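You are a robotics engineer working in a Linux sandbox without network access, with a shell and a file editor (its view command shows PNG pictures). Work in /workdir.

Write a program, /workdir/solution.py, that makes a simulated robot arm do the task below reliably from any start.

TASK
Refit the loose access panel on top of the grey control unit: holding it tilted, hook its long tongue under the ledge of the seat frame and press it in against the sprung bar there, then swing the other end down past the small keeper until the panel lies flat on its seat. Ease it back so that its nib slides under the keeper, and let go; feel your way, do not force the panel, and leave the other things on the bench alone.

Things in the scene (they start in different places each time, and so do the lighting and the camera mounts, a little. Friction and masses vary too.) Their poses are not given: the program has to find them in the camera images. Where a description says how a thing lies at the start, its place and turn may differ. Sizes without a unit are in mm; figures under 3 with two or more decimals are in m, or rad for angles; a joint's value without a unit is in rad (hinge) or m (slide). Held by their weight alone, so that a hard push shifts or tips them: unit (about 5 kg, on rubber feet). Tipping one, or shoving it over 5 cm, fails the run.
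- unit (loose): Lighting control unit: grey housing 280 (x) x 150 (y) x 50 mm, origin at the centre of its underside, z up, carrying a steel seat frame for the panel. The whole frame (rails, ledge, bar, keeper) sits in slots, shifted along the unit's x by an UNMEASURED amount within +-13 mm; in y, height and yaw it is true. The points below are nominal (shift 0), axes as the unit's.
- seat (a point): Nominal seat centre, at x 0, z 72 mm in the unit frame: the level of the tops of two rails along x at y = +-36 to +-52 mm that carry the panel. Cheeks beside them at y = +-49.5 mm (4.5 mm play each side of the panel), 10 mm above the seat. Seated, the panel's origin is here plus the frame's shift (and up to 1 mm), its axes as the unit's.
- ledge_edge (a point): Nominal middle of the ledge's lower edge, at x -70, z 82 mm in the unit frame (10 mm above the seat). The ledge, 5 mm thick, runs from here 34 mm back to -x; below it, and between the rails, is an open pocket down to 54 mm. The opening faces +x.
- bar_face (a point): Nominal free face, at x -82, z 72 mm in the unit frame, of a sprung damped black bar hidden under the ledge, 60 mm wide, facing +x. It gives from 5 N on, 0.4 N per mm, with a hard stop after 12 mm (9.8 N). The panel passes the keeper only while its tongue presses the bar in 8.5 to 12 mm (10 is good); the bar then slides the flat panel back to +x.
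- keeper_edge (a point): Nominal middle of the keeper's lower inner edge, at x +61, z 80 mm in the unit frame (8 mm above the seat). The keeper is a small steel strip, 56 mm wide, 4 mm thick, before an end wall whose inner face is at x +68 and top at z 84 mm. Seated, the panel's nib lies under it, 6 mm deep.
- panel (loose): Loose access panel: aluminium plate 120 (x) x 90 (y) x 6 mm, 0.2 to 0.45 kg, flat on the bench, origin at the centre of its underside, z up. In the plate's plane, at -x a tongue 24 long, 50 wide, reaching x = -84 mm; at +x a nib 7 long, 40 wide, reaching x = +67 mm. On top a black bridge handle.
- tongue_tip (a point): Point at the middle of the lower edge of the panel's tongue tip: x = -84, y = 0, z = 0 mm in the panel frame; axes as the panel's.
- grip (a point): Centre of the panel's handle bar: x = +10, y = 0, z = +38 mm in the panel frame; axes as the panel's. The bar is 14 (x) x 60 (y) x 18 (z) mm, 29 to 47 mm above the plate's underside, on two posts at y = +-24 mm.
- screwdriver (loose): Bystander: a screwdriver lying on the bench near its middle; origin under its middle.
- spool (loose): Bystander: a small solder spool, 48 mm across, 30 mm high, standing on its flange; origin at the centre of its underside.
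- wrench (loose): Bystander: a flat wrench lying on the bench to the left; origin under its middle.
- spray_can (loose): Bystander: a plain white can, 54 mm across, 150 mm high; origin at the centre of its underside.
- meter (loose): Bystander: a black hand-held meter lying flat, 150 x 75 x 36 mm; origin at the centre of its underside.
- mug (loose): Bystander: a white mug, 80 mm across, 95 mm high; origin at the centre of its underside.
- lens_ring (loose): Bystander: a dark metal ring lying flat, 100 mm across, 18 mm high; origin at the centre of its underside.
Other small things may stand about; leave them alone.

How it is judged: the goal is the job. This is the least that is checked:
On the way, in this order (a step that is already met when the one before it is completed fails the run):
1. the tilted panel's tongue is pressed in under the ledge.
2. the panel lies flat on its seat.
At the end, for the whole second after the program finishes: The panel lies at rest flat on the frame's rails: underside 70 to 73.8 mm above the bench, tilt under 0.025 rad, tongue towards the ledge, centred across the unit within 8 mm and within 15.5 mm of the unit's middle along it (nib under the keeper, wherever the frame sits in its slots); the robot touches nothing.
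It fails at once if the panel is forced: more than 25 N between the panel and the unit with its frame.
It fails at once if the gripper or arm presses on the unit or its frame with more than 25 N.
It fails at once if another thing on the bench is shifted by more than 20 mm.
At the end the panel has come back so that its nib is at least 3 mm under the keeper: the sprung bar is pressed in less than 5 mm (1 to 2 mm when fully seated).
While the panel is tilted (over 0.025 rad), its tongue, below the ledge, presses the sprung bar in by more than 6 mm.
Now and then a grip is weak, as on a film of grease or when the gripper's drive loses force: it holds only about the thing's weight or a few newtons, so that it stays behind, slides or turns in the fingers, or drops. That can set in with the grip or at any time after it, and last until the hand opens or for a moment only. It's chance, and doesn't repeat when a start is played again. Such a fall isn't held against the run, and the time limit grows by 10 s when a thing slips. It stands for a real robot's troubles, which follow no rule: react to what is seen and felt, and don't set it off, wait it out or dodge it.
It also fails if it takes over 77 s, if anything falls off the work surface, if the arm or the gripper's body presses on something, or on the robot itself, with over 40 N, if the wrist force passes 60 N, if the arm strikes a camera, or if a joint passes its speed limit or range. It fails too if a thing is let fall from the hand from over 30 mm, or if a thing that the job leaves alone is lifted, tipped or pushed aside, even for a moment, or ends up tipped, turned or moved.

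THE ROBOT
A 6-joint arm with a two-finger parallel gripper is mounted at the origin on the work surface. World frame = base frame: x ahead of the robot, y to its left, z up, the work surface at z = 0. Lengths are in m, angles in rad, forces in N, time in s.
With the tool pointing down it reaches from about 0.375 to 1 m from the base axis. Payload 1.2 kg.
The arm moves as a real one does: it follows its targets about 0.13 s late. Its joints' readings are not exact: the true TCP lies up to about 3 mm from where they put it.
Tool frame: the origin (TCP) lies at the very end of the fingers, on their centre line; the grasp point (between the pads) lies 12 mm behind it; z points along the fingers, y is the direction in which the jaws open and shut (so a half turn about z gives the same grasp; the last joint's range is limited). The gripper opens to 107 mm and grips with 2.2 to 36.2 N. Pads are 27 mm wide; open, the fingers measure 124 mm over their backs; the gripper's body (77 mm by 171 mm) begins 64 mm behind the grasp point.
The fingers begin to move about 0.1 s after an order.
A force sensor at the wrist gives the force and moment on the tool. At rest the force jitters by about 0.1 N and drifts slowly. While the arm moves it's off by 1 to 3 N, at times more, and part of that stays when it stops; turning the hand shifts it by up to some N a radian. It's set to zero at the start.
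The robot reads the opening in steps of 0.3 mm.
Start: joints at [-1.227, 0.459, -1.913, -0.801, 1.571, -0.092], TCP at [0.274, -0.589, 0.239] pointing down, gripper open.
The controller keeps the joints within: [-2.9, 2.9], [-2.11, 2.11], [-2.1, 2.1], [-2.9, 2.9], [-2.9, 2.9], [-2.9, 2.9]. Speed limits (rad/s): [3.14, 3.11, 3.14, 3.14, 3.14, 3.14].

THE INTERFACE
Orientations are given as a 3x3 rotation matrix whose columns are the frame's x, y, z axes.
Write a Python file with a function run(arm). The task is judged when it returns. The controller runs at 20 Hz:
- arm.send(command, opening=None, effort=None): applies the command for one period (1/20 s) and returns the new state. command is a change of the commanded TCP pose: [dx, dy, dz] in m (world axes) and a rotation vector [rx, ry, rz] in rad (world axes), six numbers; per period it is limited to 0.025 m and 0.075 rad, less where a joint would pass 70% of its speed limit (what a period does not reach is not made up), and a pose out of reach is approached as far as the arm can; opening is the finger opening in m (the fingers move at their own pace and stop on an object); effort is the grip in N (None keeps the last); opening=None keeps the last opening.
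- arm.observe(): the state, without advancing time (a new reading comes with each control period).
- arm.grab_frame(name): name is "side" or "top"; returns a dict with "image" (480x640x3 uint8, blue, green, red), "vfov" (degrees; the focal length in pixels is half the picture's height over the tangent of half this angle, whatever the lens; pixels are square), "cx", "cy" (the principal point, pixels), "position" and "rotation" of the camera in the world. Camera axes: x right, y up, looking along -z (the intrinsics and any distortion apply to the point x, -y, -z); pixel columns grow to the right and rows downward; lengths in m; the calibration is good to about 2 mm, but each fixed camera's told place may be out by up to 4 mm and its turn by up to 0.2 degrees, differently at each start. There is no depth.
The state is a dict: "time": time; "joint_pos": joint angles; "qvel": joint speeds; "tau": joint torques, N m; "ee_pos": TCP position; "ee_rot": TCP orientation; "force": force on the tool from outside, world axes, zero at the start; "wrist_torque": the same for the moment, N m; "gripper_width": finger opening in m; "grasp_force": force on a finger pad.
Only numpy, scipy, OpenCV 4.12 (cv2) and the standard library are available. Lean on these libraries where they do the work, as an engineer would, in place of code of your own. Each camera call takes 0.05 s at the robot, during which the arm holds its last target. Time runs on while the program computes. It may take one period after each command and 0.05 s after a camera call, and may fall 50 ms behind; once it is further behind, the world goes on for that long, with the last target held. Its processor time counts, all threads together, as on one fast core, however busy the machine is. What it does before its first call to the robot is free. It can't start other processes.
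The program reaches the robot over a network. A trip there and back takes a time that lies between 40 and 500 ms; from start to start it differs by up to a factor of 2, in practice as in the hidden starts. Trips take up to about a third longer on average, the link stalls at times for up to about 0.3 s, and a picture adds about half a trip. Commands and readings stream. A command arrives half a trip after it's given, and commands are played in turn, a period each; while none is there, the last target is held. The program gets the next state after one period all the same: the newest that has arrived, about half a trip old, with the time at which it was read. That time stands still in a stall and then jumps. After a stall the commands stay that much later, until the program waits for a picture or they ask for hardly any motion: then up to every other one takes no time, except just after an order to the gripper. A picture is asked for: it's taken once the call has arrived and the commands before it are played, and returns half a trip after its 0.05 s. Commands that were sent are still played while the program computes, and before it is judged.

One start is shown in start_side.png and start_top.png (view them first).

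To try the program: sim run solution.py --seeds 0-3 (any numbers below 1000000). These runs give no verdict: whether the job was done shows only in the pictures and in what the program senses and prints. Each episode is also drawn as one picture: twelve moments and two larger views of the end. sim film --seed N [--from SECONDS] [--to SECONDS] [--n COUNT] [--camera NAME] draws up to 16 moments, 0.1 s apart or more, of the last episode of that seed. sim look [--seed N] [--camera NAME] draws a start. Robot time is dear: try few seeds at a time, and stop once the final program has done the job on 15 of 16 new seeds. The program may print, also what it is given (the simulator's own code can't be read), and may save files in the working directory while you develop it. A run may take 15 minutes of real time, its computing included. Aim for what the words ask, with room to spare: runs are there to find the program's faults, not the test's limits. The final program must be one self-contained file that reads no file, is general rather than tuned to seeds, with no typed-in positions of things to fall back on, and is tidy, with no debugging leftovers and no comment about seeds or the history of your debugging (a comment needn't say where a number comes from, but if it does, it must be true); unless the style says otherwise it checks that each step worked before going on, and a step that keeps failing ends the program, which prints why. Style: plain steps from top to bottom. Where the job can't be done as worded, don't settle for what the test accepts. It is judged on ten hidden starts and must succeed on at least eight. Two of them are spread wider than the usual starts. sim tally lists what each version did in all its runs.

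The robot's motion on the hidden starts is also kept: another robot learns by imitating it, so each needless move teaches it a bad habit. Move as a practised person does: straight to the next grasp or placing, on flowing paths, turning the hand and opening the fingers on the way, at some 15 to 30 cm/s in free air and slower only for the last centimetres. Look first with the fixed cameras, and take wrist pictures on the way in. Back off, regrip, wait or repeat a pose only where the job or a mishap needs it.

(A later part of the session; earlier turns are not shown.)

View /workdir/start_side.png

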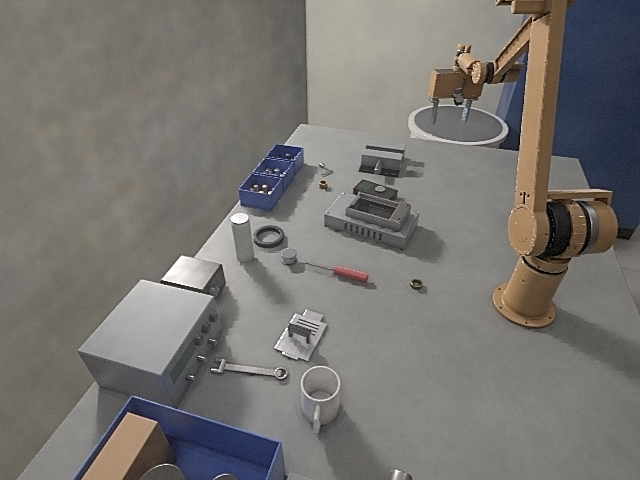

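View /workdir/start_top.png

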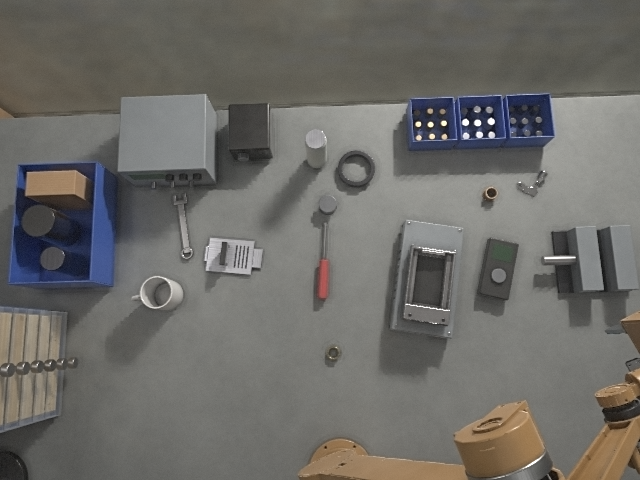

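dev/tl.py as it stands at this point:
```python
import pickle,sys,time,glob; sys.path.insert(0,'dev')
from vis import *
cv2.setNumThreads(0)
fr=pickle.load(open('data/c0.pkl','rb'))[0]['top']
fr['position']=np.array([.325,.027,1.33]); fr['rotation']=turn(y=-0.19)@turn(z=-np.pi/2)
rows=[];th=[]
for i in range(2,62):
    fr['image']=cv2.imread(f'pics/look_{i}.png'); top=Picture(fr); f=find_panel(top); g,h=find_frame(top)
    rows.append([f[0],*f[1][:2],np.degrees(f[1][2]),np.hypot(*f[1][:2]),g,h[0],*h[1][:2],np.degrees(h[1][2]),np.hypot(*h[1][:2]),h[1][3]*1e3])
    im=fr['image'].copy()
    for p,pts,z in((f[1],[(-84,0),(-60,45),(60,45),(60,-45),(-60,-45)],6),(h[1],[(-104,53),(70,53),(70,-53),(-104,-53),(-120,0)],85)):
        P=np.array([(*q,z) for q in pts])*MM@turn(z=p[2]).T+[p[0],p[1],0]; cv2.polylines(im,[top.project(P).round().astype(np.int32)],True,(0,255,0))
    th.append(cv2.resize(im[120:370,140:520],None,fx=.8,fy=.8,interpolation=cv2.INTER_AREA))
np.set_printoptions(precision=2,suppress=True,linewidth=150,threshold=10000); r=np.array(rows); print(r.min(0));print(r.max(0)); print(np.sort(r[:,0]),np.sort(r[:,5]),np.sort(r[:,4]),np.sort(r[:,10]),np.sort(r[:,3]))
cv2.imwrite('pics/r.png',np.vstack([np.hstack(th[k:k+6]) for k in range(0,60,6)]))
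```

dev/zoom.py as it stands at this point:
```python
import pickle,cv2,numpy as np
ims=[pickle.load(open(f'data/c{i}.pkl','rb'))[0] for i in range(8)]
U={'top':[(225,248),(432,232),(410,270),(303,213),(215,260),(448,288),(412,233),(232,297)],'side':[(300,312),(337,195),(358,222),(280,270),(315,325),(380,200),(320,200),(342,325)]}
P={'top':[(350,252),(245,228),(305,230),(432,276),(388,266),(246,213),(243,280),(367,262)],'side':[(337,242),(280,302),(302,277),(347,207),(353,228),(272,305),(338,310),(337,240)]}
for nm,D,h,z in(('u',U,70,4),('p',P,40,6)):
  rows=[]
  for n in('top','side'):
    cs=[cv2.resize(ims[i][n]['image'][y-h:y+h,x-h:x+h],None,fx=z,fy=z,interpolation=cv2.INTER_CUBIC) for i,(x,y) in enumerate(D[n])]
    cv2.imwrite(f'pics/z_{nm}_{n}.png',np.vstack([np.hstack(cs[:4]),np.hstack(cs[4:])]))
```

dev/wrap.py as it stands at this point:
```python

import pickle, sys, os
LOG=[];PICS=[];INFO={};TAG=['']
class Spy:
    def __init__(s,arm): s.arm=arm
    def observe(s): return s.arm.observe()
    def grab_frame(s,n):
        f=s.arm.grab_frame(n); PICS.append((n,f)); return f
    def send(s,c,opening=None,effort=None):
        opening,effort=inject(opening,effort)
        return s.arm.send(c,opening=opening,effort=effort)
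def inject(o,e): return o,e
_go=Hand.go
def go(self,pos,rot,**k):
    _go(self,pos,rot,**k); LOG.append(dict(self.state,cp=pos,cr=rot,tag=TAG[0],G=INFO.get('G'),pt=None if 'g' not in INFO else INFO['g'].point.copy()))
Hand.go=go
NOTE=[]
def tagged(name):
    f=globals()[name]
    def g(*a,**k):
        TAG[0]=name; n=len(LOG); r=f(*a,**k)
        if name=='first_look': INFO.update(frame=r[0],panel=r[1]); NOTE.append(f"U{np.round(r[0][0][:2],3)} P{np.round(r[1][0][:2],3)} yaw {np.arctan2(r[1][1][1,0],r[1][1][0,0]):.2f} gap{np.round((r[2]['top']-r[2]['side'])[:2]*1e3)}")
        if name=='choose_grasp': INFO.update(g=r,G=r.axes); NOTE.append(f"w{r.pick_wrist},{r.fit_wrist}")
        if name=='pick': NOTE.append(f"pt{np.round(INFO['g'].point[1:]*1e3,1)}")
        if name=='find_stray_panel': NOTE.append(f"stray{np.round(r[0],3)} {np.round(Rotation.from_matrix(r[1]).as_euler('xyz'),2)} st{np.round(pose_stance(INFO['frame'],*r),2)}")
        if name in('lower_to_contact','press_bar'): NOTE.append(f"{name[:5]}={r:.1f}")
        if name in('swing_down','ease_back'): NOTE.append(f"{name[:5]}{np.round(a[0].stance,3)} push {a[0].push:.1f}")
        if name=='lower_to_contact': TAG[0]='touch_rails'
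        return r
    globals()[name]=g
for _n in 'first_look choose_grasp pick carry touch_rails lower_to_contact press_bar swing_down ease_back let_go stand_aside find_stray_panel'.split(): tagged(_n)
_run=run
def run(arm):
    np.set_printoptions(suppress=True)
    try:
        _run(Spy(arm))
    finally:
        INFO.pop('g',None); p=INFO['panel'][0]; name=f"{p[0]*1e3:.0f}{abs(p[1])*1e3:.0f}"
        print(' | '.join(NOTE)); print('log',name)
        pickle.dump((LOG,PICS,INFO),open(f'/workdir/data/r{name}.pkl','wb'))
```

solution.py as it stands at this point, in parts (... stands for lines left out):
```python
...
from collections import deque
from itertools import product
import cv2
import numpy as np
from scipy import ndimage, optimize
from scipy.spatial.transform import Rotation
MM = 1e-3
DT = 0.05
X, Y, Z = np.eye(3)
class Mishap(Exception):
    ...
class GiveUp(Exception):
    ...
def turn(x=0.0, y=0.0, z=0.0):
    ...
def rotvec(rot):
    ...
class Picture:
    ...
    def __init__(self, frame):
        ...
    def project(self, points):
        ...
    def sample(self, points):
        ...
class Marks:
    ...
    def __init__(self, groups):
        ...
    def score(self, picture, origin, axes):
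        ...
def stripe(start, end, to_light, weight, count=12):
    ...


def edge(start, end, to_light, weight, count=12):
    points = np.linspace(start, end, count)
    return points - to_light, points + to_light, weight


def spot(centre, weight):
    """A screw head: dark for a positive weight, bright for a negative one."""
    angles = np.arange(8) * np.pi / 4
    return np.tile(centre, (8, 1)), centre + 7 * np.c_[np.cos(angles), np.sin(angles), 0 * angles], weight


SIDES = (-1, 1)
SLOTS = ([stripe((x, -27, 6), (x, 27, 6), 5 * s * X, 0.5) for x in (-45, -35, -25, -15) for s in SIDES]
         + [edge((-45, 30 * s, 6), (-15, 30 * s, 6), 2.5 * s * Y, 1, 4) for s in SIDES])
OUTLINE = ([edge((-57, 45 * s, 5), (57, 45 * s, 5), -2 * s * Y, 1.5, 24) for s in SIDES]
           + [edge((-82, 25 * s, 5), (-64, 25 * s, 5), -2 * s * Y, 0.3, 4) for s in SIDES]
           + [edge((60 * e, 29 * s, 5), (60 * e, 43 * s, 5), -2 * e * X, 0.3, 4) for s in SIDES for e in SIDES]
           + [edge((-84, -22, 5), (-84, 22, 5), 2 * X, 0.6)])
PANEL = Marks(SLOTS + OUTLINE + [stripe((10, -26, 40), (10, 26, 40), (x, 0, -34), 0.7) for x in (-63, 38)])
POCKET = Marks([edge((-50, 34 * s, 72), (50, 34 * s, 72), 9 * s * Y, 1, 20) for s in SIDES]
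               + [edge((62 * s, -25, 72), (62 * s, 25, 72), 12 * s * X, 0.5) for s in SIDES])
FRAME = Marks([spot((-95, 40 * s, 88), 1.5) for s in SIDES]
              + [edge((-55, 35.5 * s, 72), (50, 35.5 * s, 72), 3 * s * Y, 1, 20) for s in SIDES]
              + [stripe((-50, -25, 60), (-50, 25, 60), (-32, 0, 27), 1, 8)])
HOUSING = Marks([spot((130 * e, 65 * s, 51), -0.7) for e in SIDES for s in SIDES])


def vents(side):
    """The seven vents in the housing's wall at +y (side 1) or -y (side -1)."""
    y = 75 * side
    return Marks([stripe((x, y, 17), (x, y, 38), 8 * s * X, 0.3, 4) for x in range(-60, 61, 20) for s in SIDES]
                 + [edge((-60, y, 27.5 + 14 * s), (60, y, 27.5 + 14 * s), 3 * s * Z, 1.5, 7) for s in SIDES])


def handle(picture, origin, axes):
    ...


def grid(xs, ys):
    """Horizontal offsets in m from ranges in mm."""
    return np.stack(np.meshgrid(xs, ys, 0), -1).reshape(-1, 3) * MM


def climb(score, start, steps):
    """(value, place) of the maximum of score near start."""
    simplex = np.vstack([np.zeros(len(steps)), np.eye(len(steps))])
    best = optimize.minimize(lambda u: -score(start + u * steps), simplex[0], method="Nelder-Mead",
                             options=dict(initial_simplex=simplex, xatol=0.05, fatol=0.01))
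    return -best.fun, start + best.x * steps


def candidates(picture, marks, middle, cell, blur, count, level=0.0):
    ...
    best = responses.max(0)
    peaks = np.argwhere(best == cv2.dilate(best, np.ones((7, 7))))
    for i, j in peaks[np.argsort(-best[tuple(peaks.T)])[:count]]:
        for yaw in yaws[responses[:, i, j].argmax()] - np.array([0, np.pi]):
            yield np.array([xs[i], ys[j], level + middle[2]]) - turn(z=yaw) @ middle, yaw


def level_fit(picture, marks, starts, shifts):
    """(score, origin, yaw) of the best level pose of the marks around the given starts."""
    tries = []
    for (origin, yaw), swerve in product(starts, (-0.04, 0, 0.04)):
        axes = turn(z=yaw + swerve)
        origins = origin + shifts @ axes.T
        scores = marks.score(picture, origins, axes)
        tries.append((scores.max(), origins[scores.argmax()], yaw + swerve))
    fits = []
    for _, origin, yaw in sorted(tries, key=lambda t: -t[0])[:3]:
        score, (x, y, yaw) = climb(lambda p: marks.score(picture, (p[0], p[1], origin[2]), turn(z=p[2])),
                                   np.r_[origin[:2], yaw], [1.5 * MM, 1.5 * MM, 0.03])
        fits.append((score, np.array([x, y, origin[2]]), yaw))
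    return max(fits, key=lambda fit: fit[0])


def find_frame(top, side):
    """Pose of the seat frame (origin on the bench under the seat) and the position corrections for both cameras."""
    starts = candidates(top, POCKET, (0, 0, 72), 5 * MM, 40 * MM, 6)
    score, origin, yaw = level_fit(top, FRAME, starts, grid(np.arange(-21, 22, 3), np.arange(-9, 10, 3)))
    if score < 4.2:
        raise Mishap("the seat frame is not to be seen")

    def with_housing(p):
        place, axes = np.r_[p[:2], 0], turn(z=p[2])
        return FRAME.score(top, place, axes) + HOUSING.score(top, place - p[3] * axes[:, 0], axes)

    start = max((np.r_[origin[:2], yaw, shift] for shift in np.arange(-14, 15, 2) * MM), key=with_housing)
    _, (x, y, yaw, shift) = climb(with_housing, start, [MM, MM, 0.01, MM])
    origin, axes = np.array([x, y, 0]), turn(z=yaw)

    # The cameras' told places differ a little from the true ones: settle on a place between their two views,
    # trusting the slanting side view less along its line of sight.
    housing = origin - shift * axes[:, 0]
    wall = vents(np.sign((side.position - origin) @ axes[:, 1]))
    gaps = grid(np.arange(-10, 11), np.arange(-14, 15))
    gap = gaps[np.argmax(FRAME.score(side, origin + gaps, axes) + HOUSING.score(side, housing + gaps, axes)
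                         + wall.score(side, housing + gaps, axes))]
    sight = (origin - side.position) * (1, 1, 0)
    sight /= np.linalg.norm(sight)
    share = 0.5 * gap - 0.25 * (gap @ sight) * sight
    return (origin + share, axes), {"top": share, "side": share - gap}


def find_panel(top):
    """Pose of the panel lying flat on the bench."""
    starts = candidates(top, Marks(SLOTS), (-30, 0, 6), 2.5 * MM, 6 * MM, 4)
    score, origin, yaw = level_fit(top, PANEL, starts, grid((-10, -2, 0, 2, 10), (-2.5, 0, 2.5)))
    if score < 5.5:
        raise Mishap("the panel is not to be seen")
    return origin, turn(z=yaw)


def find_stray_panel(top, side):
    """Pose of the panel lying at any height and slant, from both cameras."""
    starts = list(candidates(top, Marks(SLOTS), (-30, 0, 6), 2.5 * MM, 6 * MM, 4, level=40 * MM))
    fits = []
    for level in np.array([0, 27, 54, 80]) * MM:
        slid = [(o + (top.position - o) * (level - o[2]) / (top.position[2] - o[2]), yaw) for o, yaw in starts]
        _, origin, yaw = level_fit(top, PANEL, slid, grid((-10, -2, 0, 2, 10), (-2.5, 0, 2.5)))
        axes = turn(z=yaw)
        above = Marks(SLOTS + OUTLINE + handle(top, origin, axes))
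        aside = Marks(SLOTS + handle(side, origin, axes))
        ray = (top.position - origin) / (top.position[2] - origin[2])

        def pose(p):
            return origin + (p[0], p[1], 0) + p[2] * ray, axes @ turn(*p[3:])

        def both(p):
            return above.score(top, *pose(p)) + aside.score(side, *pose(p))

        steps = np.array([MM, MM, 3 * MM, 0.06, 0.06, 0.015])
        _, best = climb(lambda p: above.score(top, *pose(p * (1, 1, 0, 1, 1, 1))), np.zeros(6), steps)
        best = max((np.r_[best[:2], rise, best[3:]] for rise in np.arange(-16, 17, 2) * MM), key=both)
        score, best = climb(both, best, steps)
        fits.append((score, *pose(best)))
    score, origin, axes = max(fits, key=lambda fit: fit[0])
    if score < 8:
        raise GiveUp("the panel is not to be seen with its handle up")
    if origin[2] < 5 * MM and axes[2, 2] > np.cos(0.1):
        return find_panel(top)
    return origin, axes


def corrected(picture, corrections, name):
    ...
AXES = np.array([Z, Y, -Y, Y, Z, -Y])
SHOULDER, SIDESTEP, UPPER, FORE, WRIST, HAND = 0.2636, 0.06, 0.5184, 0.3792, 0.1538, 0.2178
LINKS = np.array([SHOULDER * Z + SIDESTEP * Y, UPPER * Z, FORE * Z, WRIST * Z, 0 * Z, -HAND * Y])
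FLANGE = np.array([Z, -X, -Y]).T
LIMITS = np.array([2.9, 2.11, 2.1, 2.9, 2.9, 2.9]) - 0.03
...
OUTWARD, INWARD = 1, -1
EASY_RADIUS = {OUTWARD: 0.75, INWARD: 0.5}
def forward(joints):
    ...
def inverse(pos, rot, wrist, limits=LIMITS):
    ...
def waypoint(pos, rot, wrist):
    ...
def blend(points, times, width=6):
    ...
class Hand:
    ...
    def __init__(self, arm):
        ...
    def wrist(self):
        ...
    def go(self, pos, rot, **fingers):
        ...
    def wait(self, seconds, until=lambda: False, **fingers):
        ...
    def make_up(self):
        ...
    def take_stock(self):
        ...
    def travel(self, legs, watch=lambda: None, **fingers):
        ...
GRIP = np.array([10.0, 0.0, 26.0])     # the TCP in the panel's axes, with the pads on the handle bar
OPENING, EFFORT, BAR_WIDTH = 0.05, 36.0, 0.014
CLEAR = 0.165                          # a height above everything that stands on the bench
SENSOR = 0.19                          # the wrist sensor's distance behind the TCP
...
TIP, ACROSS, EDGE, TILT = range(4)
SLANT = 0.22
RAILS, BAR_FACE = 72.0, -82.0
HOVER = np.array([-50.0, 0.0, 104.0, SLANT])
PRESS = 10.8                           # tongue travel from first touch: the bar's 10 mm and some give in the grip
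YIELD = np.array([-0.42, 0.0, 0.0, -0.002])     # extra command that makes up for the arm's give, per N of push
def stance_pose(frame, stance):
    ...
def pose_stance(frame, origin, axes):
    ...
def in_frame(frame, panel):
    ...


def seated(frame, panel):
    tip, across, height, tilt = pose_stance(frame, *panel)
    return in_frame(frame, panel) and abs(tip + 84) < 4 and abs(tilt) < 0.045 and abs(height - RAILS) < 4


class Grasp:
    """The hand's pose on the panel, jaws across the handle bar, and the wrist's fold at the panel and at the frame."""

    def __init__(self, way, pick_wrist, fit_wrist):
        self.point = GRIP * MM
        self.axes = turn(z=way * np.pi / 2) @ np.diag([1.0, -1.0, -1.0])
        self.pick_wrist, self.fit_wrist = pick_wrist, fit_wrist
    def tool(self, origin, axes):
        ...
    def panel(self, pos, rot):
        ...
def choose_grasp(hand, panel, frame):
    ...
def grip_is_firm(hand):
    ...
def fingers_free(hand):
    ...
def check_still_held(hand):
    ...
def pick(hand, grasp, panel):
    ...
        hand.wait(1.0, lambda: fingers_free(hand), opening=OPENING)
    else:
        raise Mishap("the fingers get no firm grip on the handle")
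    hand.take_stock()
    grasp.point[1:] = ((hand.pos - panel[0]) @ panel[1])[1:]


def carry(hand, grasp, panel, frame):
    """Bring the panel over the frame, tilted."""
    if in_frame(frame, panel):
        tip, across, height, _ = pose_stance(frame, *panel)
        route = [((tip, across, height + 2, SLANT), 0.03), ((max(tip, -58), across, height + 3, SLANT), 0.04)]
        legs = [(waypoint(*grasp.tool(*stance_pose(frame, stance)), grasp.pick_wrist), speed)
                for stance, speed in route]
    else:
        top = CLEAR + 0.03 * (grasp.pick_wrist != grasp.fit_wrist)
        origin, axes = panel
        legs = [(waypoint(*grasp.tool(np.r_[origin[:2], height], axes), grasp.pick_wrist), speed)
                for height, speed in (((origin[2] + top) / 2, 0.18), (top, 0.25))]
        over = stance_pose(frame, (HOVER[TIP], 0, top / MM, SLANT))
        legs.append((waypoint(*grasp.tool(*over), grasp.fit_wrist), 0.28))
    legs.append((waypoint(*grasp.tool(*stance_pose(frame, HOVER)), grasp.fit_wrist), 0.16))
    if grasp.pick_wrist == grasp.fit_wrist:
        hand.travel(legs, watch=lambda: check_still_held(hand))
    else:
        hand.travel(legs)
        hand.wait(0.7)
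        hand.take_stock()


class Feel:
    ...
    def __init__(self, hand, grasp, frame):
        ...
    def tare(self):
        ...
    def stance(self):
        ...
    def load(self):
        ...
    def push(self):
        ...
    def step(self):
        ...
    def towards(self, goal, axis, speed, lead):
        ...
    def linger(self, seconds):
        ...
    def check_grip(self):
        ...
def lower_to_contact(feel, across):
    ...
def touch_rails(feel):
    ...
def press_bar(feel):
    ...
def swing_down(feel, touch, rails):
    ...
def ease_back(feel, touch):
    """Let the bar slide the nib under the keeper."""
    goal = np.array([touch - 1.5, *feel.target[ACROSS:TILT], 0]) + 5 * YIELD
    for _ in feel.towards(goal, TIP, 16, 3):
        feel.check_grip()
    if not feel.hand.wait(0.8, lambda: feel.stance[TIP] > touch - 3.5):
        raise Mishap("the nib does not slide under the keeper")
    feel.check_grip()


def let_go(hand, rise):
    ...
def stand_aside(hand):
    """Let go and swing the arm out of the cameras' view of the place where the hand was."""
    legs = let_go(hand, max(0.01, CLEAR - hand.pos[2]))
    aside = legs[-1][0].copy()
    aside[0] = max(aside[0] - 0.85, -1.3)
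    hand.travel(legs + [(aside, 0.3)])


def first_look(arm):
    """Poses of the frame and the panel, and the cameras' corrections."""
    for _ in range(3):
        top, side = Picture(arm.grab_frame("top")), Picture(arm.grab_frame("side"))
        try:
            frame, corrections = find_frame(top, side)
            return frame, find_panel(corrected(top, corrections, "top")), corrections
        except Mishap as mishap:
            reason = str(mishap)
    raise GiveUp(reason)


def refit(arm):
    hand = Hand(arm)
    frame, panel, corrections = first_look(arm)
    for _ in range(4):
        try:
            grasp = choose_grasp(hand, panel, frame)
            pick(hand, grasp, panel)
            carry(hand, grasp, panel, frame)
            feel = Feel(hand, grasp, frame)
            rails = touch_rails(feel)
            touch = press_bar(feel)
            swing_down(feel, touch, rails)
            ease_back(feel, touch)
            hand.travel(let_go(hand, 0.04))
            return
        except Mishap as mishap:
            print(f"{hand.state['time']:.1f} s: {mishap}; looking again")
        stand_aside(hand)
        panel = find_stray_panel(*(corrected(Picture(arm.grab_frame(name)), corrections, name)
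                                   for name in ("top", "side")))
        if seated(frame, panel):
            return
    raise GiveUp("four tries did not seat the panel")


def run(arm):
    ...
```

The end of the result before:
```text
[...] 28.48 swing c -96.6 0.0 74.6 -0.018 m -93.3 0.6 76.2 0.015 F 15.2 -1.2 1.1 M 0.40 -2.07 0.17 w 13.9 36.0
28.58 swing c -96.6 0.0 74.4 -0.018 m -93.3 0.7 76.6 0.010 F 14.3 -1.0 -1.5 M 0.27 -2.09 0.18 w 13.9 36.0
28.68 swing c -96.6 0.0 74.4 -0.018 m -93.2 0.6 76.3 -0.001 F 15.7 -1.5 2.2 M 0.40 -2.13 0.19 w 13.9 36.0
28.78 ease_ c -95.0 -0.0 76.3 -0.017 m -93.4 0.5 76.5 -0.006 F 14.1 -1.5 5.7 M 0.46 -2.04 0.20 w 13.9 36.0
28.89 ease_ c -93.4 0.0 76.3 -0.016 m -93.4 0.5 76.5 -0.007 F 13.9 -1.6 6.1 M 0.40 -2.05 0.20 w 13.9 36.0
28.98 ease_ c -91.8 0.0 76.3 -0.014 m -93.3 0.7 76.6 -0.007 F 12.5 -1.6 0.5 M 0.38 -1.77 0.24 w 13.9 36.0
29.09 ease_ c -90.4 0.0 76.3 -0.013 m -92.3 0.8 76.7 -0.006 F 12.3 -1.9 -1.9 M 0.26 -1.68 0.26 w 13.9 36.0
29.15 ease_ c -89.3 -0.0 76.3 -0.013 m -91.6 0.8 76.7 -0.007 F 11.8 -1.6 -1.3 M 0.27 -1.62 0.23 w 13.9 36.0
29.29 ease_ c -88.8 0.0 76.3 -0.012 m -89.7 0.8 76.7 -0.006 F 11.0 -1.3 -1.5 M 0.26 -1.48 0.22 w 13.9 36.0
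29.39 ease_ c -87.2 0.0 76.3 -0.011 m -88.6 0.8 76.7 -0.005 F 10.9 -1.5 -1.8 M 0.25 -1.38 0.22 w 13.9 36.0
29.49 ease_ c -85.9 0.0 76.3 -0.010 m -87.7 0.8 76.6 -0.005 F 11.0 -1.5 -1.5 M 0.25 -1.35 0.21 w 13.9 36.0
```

```bash
cd /workdir; python3 - <<'E'
exec(open('/workdir/dev/ed.py').read())
rep('''def first_look(arm):''','''def look_again(arm, frame, corrections):
    """The panel's pose after a mishap."""
    top, side = (corrected(Picture(arm.grab_frame(name)), corrections, name) for name in ("top", "side"))
    origin, axes = find_stray_panel(top, side)
    roll, pitch, yaw = Rotation.from_matrix(axes).as_euler("xyz")
    if in_frame(frame, (origin, axes)) and abs(roll) < 0.07:    # it rests on both rails
        axes = turn(0, pitch, yaw)
    return origin, axes


def first_look(arm):''')
rep('''        panel = find_stray_panel(*(corrected(Picture(arm.grab_frame(name)), corrections, name)
                                   for name in ("top", "side")))
''','''        panel = look_again(arm, frame, corrections)
''')
rep("> touch - 3.5","> touch - 4.2")
E
mk(){ (cat solution.py dev/wrap.py dev/fault.py; echo "$2") > dev/$1.py; }
mk f1 "FAULT=('carry',34,0,3)"; mk f2 "FAULT=('carry',46,0,3)"
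sim run dev/f1.py --seeds 12-13; sim run dev/f2.py --seeds 14-15
cat > dev/scan.py <<'E'
import pickle,sys,subprocess; sys.path.insert(0,'.')
from solution import *
import solution
cv2.setNumThreads(0)
fr=pickle.load(open('data/c0.pkl','rb'))[0]['top']
fr['position']=np.array([.325,.027,1.33]); fr['rotation']=turn(y=-0.19)@turn(z=-np.pi/2)
for s in range(int(sys.argv[1]),int(sys.argv[2])):
    p=subprocess.run(f'sim look --seed {s} --camera top',shell=True,capture_output=True,text=True).stdout.split()[-1]
    fr['image']=cv2.imread(p); top=Picture(fr)
    sp,P,_=level_fit(top, PANEL, candidates(top, Marks(SLOTS), (-30, 0, 6), 2.5 * MM, 6 * MM, 4), grid((-10, -2, 0, 2, 10), (-2.5, 0, 2.5)))
    su,U,y=level_fit(top, FRAME, candidates(top, POCKET, (0, 0, 72), 5 * MM, 40 * MM, 6), grid(np.arange(-21, 22, 3), np.arange(-9, 10, 3)))
    print(s,p,f'{sp:.1f} {su:.1f} rP {np.hypot(*P[:2]):.3f} rU {np.hypot(*U[:2]):.3f} yaw {y:.2f}',flush=True)
E
python3 dev/scan.py 100 260 > dev/scan.txt; sort -k6 -n dev/scan.txt | tail -5; sort -k8 -n dev/scan.txt | tail -4;  sort -k3 -n dev/scan.txt | head -4; sort -k4 -n dev/scan.txt | head -4; sort -k10 -n dev/scan.txt | sed -n '1,2p;159,160p'
```

```text
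seed 12: stopped at 17.28 s: the arm or the gripper's body pressed on something with over 40 N (gripper body/arm wrist3 on spray_can_c1) (17.28 s, 0.71 s of it while the program computed)
  peaks (forces smoothed over 0.04 s; joint_speed as a share of its limit): {'wrist_N': 40.82, 'joint_speed': 0.29}
  printed:
    9.6 s: the panel slipped out of the fingers; looking again
    U[ 0.596 -0.19 ] P[0.626 0.268] yaw 0.26 gap[3. 0.] | w-1,-1 | pt[ 0.5 27.1] | stray[0.668 0.064 0.   ] [ 0.  0. -0.] st[-61.6 263.3   0.    0. ] | w-1,-1
    log 626268
seed 13: stopped at 16.27 s: the arm or the gripper's body pressed on something with over 40 N (gripper body/arm wrist3 on spray_can_c1) (16.27 s, 0.81 s of it while the program computed)
  peaks (forces smoothed over 0.04 s; joint_speed as a share of its limit): {'wrist_N': 41.0, 'joint_speed': 0.31}
  printed:
    8.8 s: the panel slipped out of the fingers; looking again
    U[ 0.533 -0.061] P[0.606 0.269] yaw 1.11 gap[-5. -1.] | w-1,-1 | pt[ 0.2 27. ] | stray[0.62  0.078 0.   ] [0.   0.   0.15] st[-14.69 150.26   0.     0.  ] | w-1,-1
    log 606269
seed 12 drawn, picture: /workdir/pics/film_25_12.png
seed 13 drawn, picture: /workdir/pics/film_25_13.png
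2 run
seed 14: ran (29.38 s, 0.57 s of it while the program computed)
  peaks (forces smoothed over 0.04 s; joint_speed as a share of its limit): {'wrist_N': 11.02, 'joint_speed': 0.34}
  printed:
    9.0 s: the panel slipped out of the fingers; looking again
    The panel is seated.
    U[ 0.61  -0.135] P[0.619 0.135] yaw 1.09 gap[ 3. -2.] | w-1,-1 | pt[ 0.1 27.1] | stray[ 0.645 -0.126  0.082] [ 0.04 -0.15  0.22] st[-48.09   0.79  72.95   0.15] | w-1,-1 | pt[-0.1 25.9] | lower=74.2 | press=-83.0 | swing[-93.968  -0.07   75.768  -0.007] push 10.6 | ease_[-86.954  -0.211  75.731  -0.006] push 5.7
    log 619135
seed 15: ran (14.74 s, 0.57 s of it while the program computed)
  peaks (forces smoothed over 0.04 s; joint_speed as a share of its limit): {'wrist_N': 4.86, 'joint_speed': 0.49}
  printed:
    9.4 s: the panel slipped out of the fingers; looking again
    Stopped: the panel is not to be seen with its handle up.
    U[0.507 0.142] P[ 0.511 -0.305] yaw 1.36 gap[-3.  2.] | w-1,-1 | pt[-0.1 27.1]
    log 511305
seed 14 drawn, picture: /workdir/pics/film_27_14.png
seed 15 drawn, picture: /workdir/pics/film_27_15.png
2 run
216 /workdir/pics/look_178.png 9.9 5.5 rP 0.705 rU 0.622 yaw 0.05
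234 /workdir/pics/look_196.png 10.1 5.6 rP 0.708 rU 0.603 yaw -0.15
223 /workdir/pics/look_185.png 9.7 5.3 rP 0.715 rU 0.542 yaw -0.11
146 /workdir/pics/look_108.png 9.0 5.1 rP 0.727 rU 0.598 yaw 0.03
243 /workdir/pics/look_205.png 9.1 5.4 rP 0.729 rU 0.667 yaw 0.23
152 /workdir/pics/look_114.png 9.5 5.7 rP 0.560 rU 0.668 yaw 0.05
103 /workdir/pics/look_65.png 10.3 5.4 rP 0.554 rU 0.674 yaw 0.22
242 /workdir/pics/look_204.png 10.4 5.2 rP 0.524 rU 0.681 yaw -0.24
161 /workdir/pics/look_123.png 9.2 2.5 rP 0.483 rU 1.026 yaw -1.58
197 /workdir/pics/look_159.png 5.5 5.3 rP 0.652 rU 0.613 yaw 0.05
138 /workdir/pics/look_100.png 7.2 5.2 rP 0.634 rU 0.542 yaw 0.28
133 /workdir/pics/look_95.png 7.6 5.2 rP 0.492 rU 0.532 yaw -0.08
228 /workdir/pics/look_190.png 7.8 5.3 rP 0.521 rU 0.523 yaw -0.13
161 /workdir/pics/look_123.png 9.2 2.5 rP 0.483 rU 1.026 yaw -1.58
190 /workdir/pics/look_152.png 9.8 4.6 rP 0.461 rU 0.616 yaw 0.08
183 /workdir/pics/look_145.png 8.5 4.7 rP 0.586 rU 0.547 yaw -0.24
174 /workdir/pics/look_136.png 9.4 4.8 rP 0.526 rU 0.618 yaw -0.03
161 /workdir/pics/look_123.png 9.2 2.5 rP 0.483 rU 1.026 yaw -1.58
209 /workdir/pics/look_171.png 8.7 5.8 rP 0.545 rU 0.549 yaw -0.34
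135 /workdir/pics/look_97.png 10.0 5.0 rP 0.581 rU 0.540 yaw 0.31
219 /workdir/pics/look_181.png 10.7 5.2 rP 0.640 rU 0.631 yaw 0.35
```

View /workdir/pics/film_25_13.png

View /workdir/pics/film_27_15.png

```bash
cd /workdir; python3 -c "
import cv2,numpy as np
cv2.imwrite('pics/r.png',np.hstack([cv2.resize(cv2.imread(f'pics/look_{i}.png')[100:400,120:520],None,fx=2,fy=2,interpolation=cv2.INTER_CUBIC) for i in (123,159)]))"
```

View /workdir/pics/r.png

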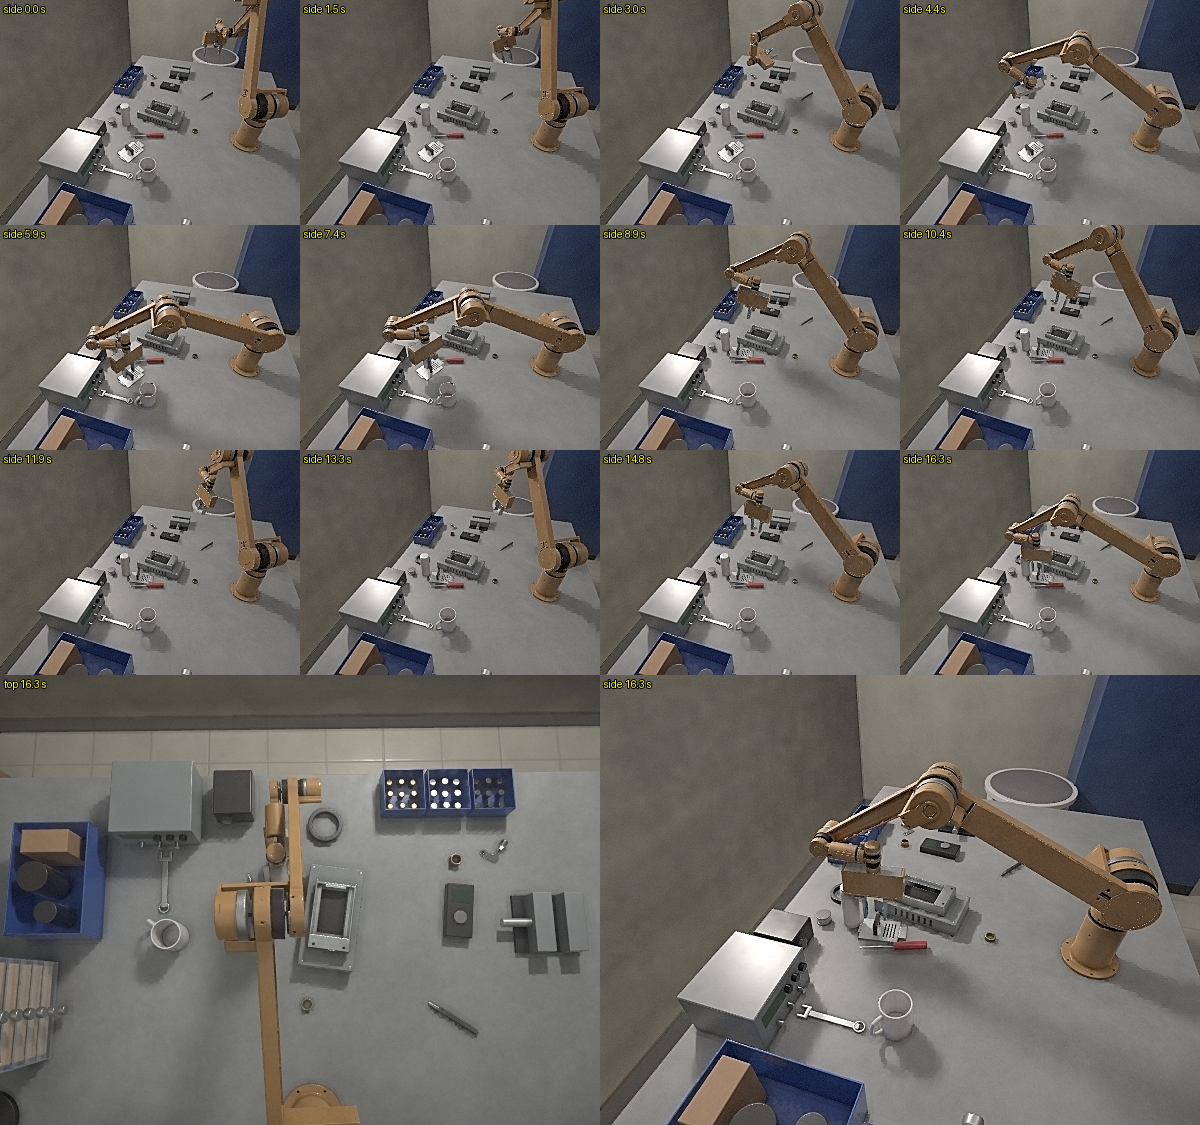

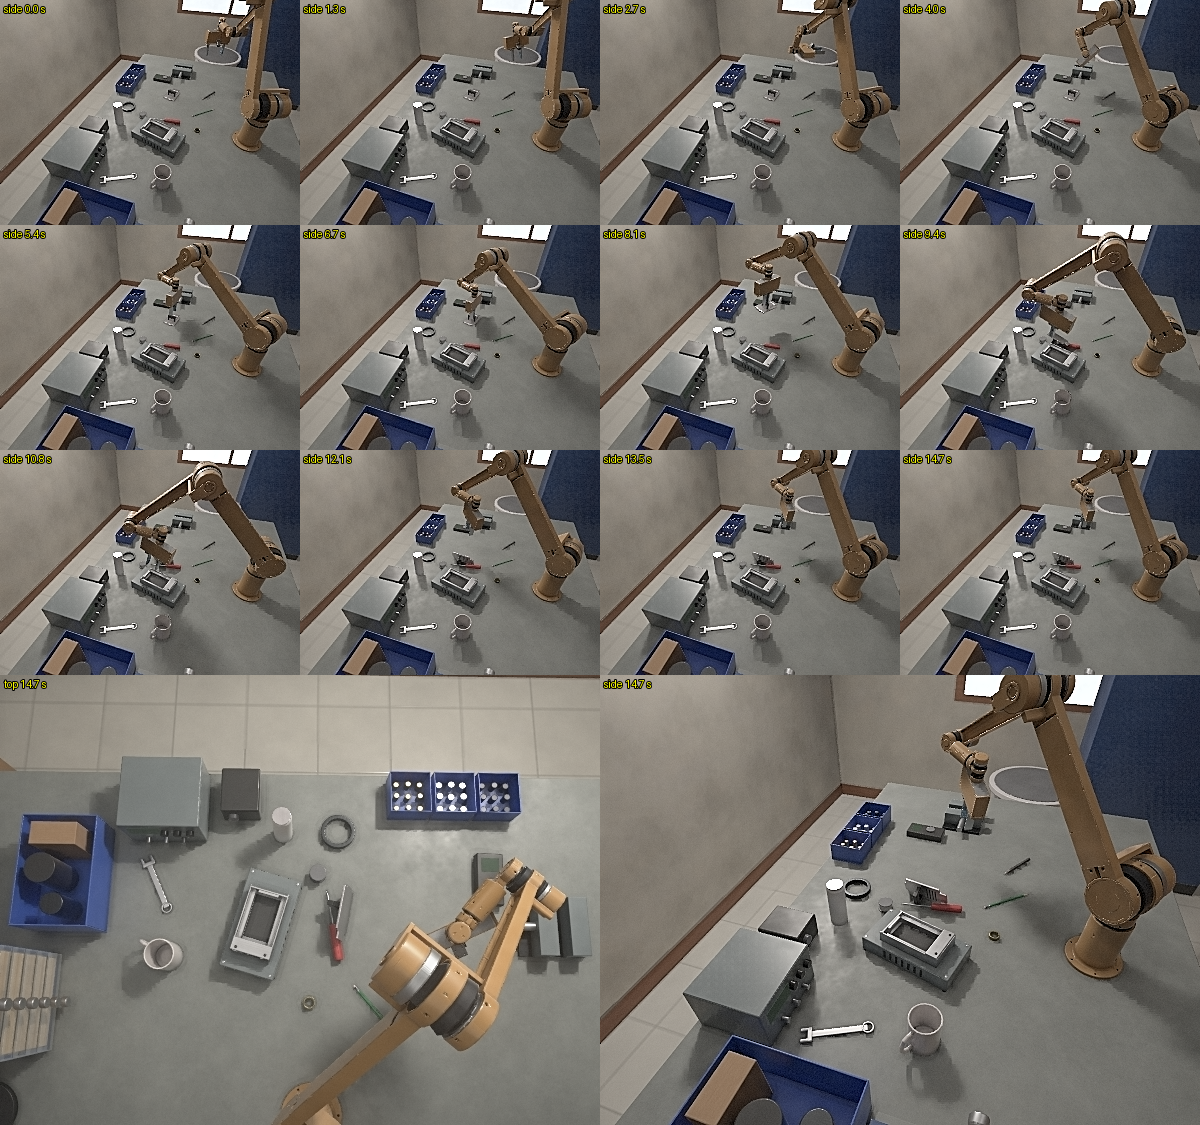

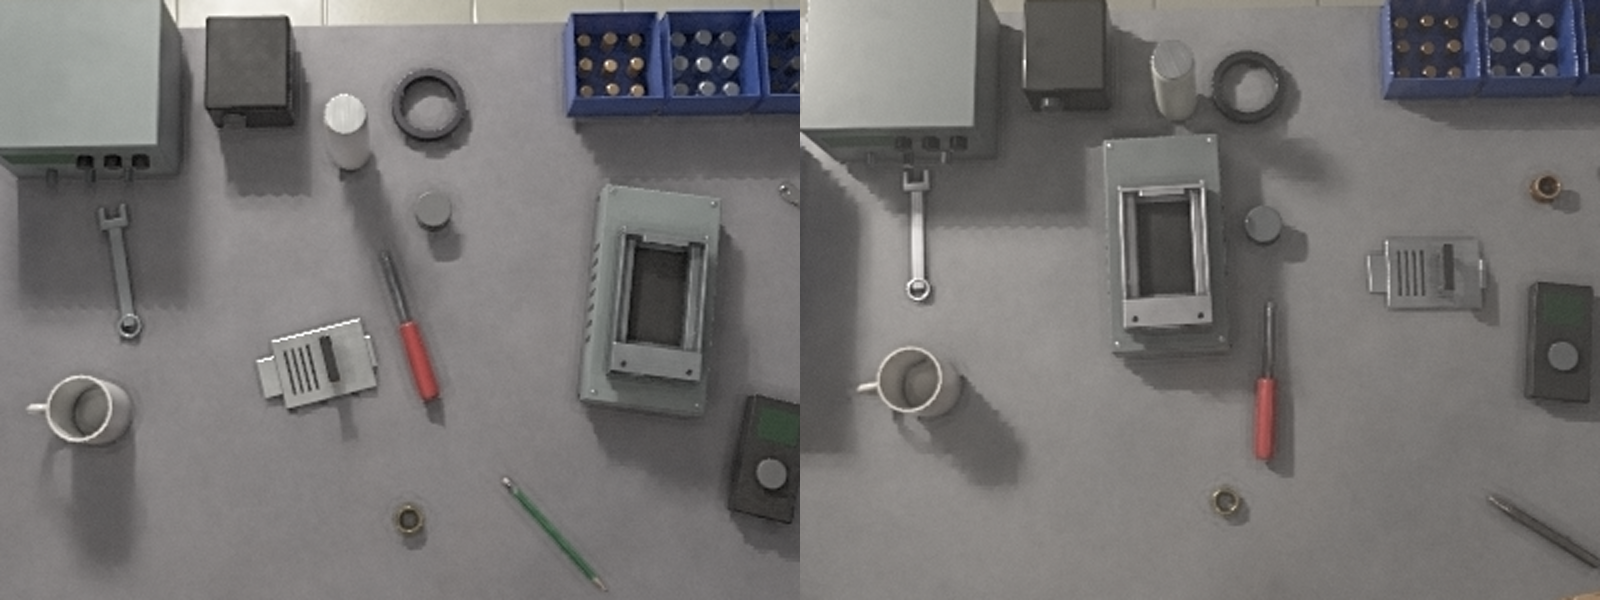

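```bash
cd /workdir; cat > dev/t2.py <<'E'
import pickle,sys; sys.path.insert(0,'.')
from solution import *
from multiprocessing import Pool
cv2.setNumThreads(0)
fr=pickle.load(open('data/c0.pkl','rb'))[0]['top']
fr['position']=np.array([.325,.027,1.33]); fr['rotation']=turn(y=-0.19)@turn(z=-np.pi/2)
ang=np.arange(24)*np.pi/12; ring=np.c_[np.cos(ang),np.sin(ang),0*ang]
LID=Marks([(32*ring+150*Z,22*ring+150*Z,1)])
PK2=Marks([stripe((-45,y,72),(45,y,72),(0,np.sign(y)*44-y,0),.5,16) for y in(-25,-10,10,25)]+[stripe((s*45,-25,72),(s*45,25,72),(s*35,0,0),.5) for s in SIDES])
def one(i):
    fr['image']=cv2.imread(f'pics/look_{i}.png'); top=Picture(fr)
    sp,P,yp=level_fit(top, PANEL, candidates(top, Marks(SLOTS), (-30, 0, 6), 2.5 * MM, 6 * MM, 4), grid((-10, -2, 0, 2, 10), (-2.5, 0, 2.5)))
    R=turn(z=yp); m=Marks(SLOTS+handle(top,P,R))
    s2,p=climb(lambda p:m.score(top,(p[0],p[1],0),turn(z=p[2])),np.r_[P[:2],yp],[MM,MM,.02]); d=np.r_[((np.r_[p[:2],0]-P)@R)[:2]*1e3,np.degrees(p[2]-yp)]
    c1=list(candidates(top, POCKET, (0, 0, 72), 5 * MM, 40 * MM, 20)); c2=list(candidates(top, PK2, (0, 0, 72), 5 * MM, 40 * MM, 20))
    su,U,y=level_fit(top, FRAME,c1[:16]+c2[:16], grid(np.arange(-21, 22, 3), np.arange(-9, 10, 3)))
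    rk=lambda c:next((k//2 for k,(o,a) in enumerate(c) if np.linalg.norm(o-U)<.022 and np.cos(a-y)>.99),99)
    g=grid(np.arange(620,900,3),np.arange(-150,200,3)); s=LID.score(top,g,np.eye(3))+.6*top.sample(g+.15*Z); C=g[s.argmax()]
    l=abs((C-P)@R-[.01,0,0])[:2]-[.0855,.0385]; clr=np.linalg.norm(np.maximum(l,0))+min(l.max(),0)-.027
    return [i,sp,s2,*d,su,rk(c1),rk(c2),*C[:2],clr,np.linalg.norm(C-U)]
r=np.array(Pool(4).map(one,range(2,222))); np.set_printoptions(precision=3,suppress=True,linewidth=170,threshold=9999)
print('panel d mean/std/max',r[:,3:6].mean(0),r[:,3:6].std(0),abs(r[:,3:6]).max(0)); print(r[np.argsort(r[:,1])[:4]]); print(np.sort(r[:,2])[:5],np.sort(r[:,6])[:5])
print(np.unique(r[:,7],return_counts=True),np.unique(r[:,8],return_counts=True)); print(r[np.argsort(r[:,11])[:10]][:,[0,9,10,11]]); print(np.sort(r[:,9])[:10],np.sort(r[:,12])[:6])
E
python3 dev/t2.py
```

```text
panel d mean/std/max [-0.017  0.02   0.026] [0.205 0.718 0.299] [0.646 2.247 1.239]
[[159.      5.521   4.41    0.585   0.391   0.317   5.277   0.      0.      0.782  -0.048   0.2     0.205]
 [ 40.      7.195   6.017   0.347  -0.775  -0.339   5.211   0.      0.      0.776   0.093   0.186   0.291]
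 [100.      7.195   6.017   0.347  -0.775  -0.339   5.211   0.      0.      0.776   0.093   0.186   0.291]
 [ 95.      7.645   6.26   -0.01   -0.273   0.443   5.221   0.      0.      0.719  -0.108   0.168   0.318]]
[4.41  5.516 5.516 5.581 5.82 ] [4.583 4.748 4.783 4.836 4.879]
(array([0.]), array([220])) (array([0.]), array([220]))
[[185.      0.791   0.054   0.019]
 [149.      0.689  -0.15    0.027]
 [128.      0.728   0.036   0.03 ]
 [201.      0.767  -0.015   0.032]
 [165.      0.749   0.      0.046]
 [172.      0.773   0.081   0.049]
 [202.      0.785   0.102   0.055]
 [214.      0.713  -0.051   0.059]
 [ 92.      0.731   0.06    0.06 ]
 [ 32.      0.731   0.06    0.06 ]]
[0.689 0.704 0.704 0.71  0.71  0.713 0.716 0.716 0.719 0.719] [0.16  0.16  0.173 0.186 0.194 0.194]
```

```bash
cd /workdir; python3 - <<'E'
exec(open('/workdir/dev/ed.py').read())
rep('''def spot(centre, weight):
    """A screw head: dark for a positive weight, bright for a negative one."""
    angles = np.arange(8) * np.pi / 4
    return np.tile(centre, (8, 1)), centre + 7 * np.c_[np.cos(angles), np.sin(angles), 0 * angles], weight
''','''def spot(centre, weight, inside=0, outside=7):
    """A round patch: dark for a positive weight, bright for a negative one."""
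    ring = np.array([turn(z=angle)[:, 0] for angle in np.arange(8) * np.pi / 4])
    return centre + inside * ring, centre + outside * ring, weight
''')
rep('''PANEL = Marks(SLOTS + OUTLINE + [stripe((10, -26, 40), (10, 26, 40), (x, 0, -34), 0.7) for x in (-63, 38)])
''','''DARK_OUTLINE = [(light, dark, weight) for dark, light, weight in OUTLINE]
HANDLE = [stripe((10, -26, 40), (10, 26, 40), (x, 0, -34), 0.7) for x in (-63, 38)]
PANEL, DARK_PANEL = Marks(SLOTS + OUTLINE + HANDLE), Marks(SLOTS + DARK_OUTLINE + HANDLE)
''')
rep('''

def vents(side):''','''CAN_LID = Marks([spot((0, 0, 150), -1, 21, 33)])


def vents(side):''')
rep('''def level_fit(picture, marks, starts, shifts):''','''def level_fit(picture, marks, starts, shifts, swerves=(-0.04, 0, 0.04)):''')
rep("product(starts, (-0.04, 0, 0.04))","product(starts, swerves)")
rep('''40 * MM, 6)
    score, origin, yaw = level_fit(top, FRAME, starts, grid(np.arange(-21, 22, 3), np.arange(-9, 10, 3)))
    if score < 4.2:''','''40 * MM, 3)
    shifts = grid(np.arange(-21, 22, 3), np.arange(-9, 10, 3))
    score, origin, yaw = level_fit(top, FRAME, starts, shifts, np.linspace(-0.15, 0.15, 7))
    if score < 4:''')
rep('''    starts = candidates(top, Marks(SLOTS), (-30, 0, 6), 2.5 * MM, 6 * MM, 4)
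    score, origin, yaw = level_fit(top, PANEL, starts, grid((-10, -2, 0, 2, 10), (-2.5, 0, 2.5)))
    if score < 5.5:
        raise Mishap("the panel is not to be seen")
    return origin, turn(z=yaw)
''','''    starts = list(candidates(top, Marks(SLOTS), (-30, 0, 6), 2.5 * MM, 6 * MM, 4))
    score, origin, yaw = level_fit(top, PANEL, starts, SLOT_SHIFTS)
    if score < 7:
        score, origin, yaw = max((score, origin, yaw), level_fit(top, DARK_PANEL, starts, SLOT_SHIFTS),
                                 key=lambda fit: fit[0])
    if score < 4.5:
        raise GiveUp("the panel is not to be seen")
    return origin, turn(z=yaw)


def find_can(top, side):
    """Place of the tall white can: where both cameras see a bright lid at its height."""
    def lid(picture, places):
        return CAN_LID.score(picture, places, np.eye(3)) + 0.6 * picture.sample(places + 0.15 * Z)

    places = grid(np.arange(350, 900, 6), np.arange(-450, 450, 6))
    places = places[np.argsort(-lid(top, places))[:300]]
    return places[np.argmax(lid(top, places) + lid(side, places))]
''')
rep("level_fit(top, PANEL, slid, grid((-10, -2, 0, 2, 10), (-2.5, 0, 2.5)))","level_fit(top, PANEL, slid, SLOT_SHIFTS)")
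rep('''def climb(''','''SLOT_SHIFTS = grid((-10, -2, 0, 2, 10), (-2.5, 0, 2.5))     # the slots also match one pitch off


def climb(''')
rep('raise Mishap("the seat frame is not to be seen")','raise GiveUp("the seat frame is not to be seen")')
rep("    if score < 8:\n        raise GiveUp(\"the panel is not to be seen with","    if score < 7.5:\n        raise GiveUp(\"the panel is not to be seen with")
a=s.index("def first_look"); b=s.index("def refit")
rep(s[a:b],'''def first_look(arm):
    """Poses of the frame and the panel, the can's place, and the cameras' corrections."""
    top, side = Picture(arm.grab_frame("top")), Picture(arm.grab_frame("side"))
    frame, corrections = find_frame(top, side)
    top, side = corrected(top, corrections, "top"), corrected(side, corrections, "side")
    return frame, find_panel(top), find_can(top, side), corrections


''')
rep("frame, panel, corrections = first_look(arm)","frame, panel, can, corrections = first_look(arm)")
rep("            carry(hand, grasp, panel, frame)","            carry(hand, grasp, panel, frame, can)")
rep('''        if seated(frame, panel):
            return
''','''        if seated(frame, panel):
            return
        if crowded(panel, can):
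            raise GiveUp("the panel fell too near the can for the gripper to get at it")
''')
rep('''class Grasp:''','''def crowded(panel, can):
    """Whether the gripper's body would meet the can when the fingers are on the handle."""
    beyond = abs(((can - panel[0]) @ panel[1] / MM - GRIP)[:2]) - (171 / 2, 77 / 2)
    return panel[0][2] < 55 * MM and np.linalg.norm(np.maximum(beyond, 0)) < 54 / 2


class Grasp:''')
a=s.index("def carry("); b=s.index("    if grasp.pick_wrist == grasp.fit_wrist:\n        hand.travel(legs, watch")
rep(s[a:b],'''def halfway(start, end, can):
    """Pose halfway between two, moved off the can so that a panel dropped on the way can be picked up again."""
    origin = (start[0] + end[0]) / 2
    away = (origin - can) * (1, 1, 0)
    origin = origin + away * max(0.0, 0.18 / np.linalg.norm(away) - 1)
    return origin


def carry(hand, grasp, panel, frame, can):
    """Bring the panel over the frame, tilted."""
    if in_frame(frame, panel):
        tip, across, height, _ = pose_stance(frame, *panel)
        route = [((tip, across, height + 2, SLANT), 0.03), ((max(tip, -58), across, height + 3, SLANT), 0.04)]
        legs = [(waypoint(*grasp.tool(*stance_pose(frame, stance)), grasp.pick_wrist), speed)
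                for stance, speed in route]
    else:
        origin, axes = panel
        top = CLEAR + 0.03 * (grasp.pick_wrist != grasp.fit_wrist)
        off, up = (waypoint(*grasp.tool(np.r_[origin[:2], height], axes), grasp.pick_wrist)
                   for height in ((origin[2] + top) / 2, top))
        over = waypoint(*grasp.tool(*stance_pose(frame, (HOVER[TIP], 0, top / MM, SLANT))), grasp.fit_wrist)
        legs = [(off, 0.18), (up, 0.25), (over, 0.28)]
        if grasp.pick_wrist == grasp.fit_wrist:
            legs.insert(2, (halfway(up, over, can, grasp.fit_wrist), 0.28))
    legs.append((waypoint(*grasp.tool(*stance_pose(frame, HOVER)), grasp.fit_wrist), 0.16))
''')
a=s.index("def halfway("); b=s.index("def carry(")
rep(s[a:b],'''def halfway(start, end, can, wrist):
    """Joint angles midway along a straight carry, kept so far off the can that a dropped panel can be regrasped."""
    place = (forward(start)[0] + forward(end)[0]) / 2
    away = (place - can) * (1, 1, 0)
    place += away * max(0.0, 0.18 / np.linalg.norm(away) - 1)
    return waypoint(place, forward((start + end) / 2)[1], wrist)


''')
E
sed -i "s/r\[2\]\['top'\]-r\[2\]\['side'\])\[:2\]\*1e3)}/r[3]['top']-r[3]['side'])[:2]*1e3)} can{r[2][:2]}/" dev/wrap.py
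cat > dev/t2.py <<'E'
import pickle,sys,glob,time; sys.path.insert(0,'.')
from solution import *
from multiprocessing import Pool
cv2.setNumThreads(0); np.set_printoptions(precision=3,suppress=True,linewidth=170,threshold=9999)
fr=pickle.load(open('data/c0.pkl','rb'))[0]['top']
fr['position']=np.array([.325,.027,1.33]); fr['rotation']=turn(y=-0.19)@turn(z=-np.pi/2)
def one(i):
    fr['image']=cv2.imread(f'pics/look_{i}.png'); top=Picture(fr); P=find_panel(top)
    su,U,y=level_fit(top, FRAME,candidates(top, POCKET, (0, 0, 72), 5 * MM, 40 * MM, 3), grid(np.arange(-21, 22, 3), np.arange(-9, 10, 3)),np.linspace(-0.15, 0.15, 7))
    return [i,su,y,PANEL.score(top,*P),DARK_PANEL.score(top,*P)]
r=np.array(Pool(4).map(one,range(2,222))); print(r[np.argsort(r[:,1])[:4]],abs(r[:,2]).max(),r[np.argsort(r[:,3])[:3]])
class A:
    def __init__(s,d): s.d=d
    def grab_frame(s,n): return s.d[n]
ds=[pickle.load(open(f'data/c{i}.pkl','rb'))[0] for i in range(8)]+[dict(pickle.load(open(f,'rb'))[1][:2]) for f in glob.glob('data/r*.pkl')]
th=[]
for d in ds:
    t=time.process_time(); F,P,C,c=first_look(A(d)); t=time.process_time()-t
    p=Picture(d['top']); x,y=p.project(C+.15*Z-c['top']).round().astype(int); th.append(cv2.resize(d['top']['image'][y-25:y+25,x-25:x+25],None,fx=3,fy=3)); cv2.circle(th[-1],(76,76),2,(0,0,255),-1)
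print(t); th+=[th[0]*0]*(-len(th)%8); cv2.imwrite('pics/r.png',np.vstack([np.hstack(th[k:k+8]) for k in range(0,len(th),8)]))
E
python3 dev/t2.py
```

View /workdir/pics/r.png

```text
[[152.      4.583   0.083   9.815   2.665]
 [145.      4.748  -0.24    8.55    2.953]
 [174.      4.783   0.173   8.372   3.061]
 [136.      4.837  -0.031   9.397   2.439]] 0.3482404795760952 [[159.      5.277   0.054   5.521   3.173]
 [ 40.      5.211   0.277   7.195   3.022]
 [100.      5.211   0.277   7.195   3.022]]
0.6365514779999994
```

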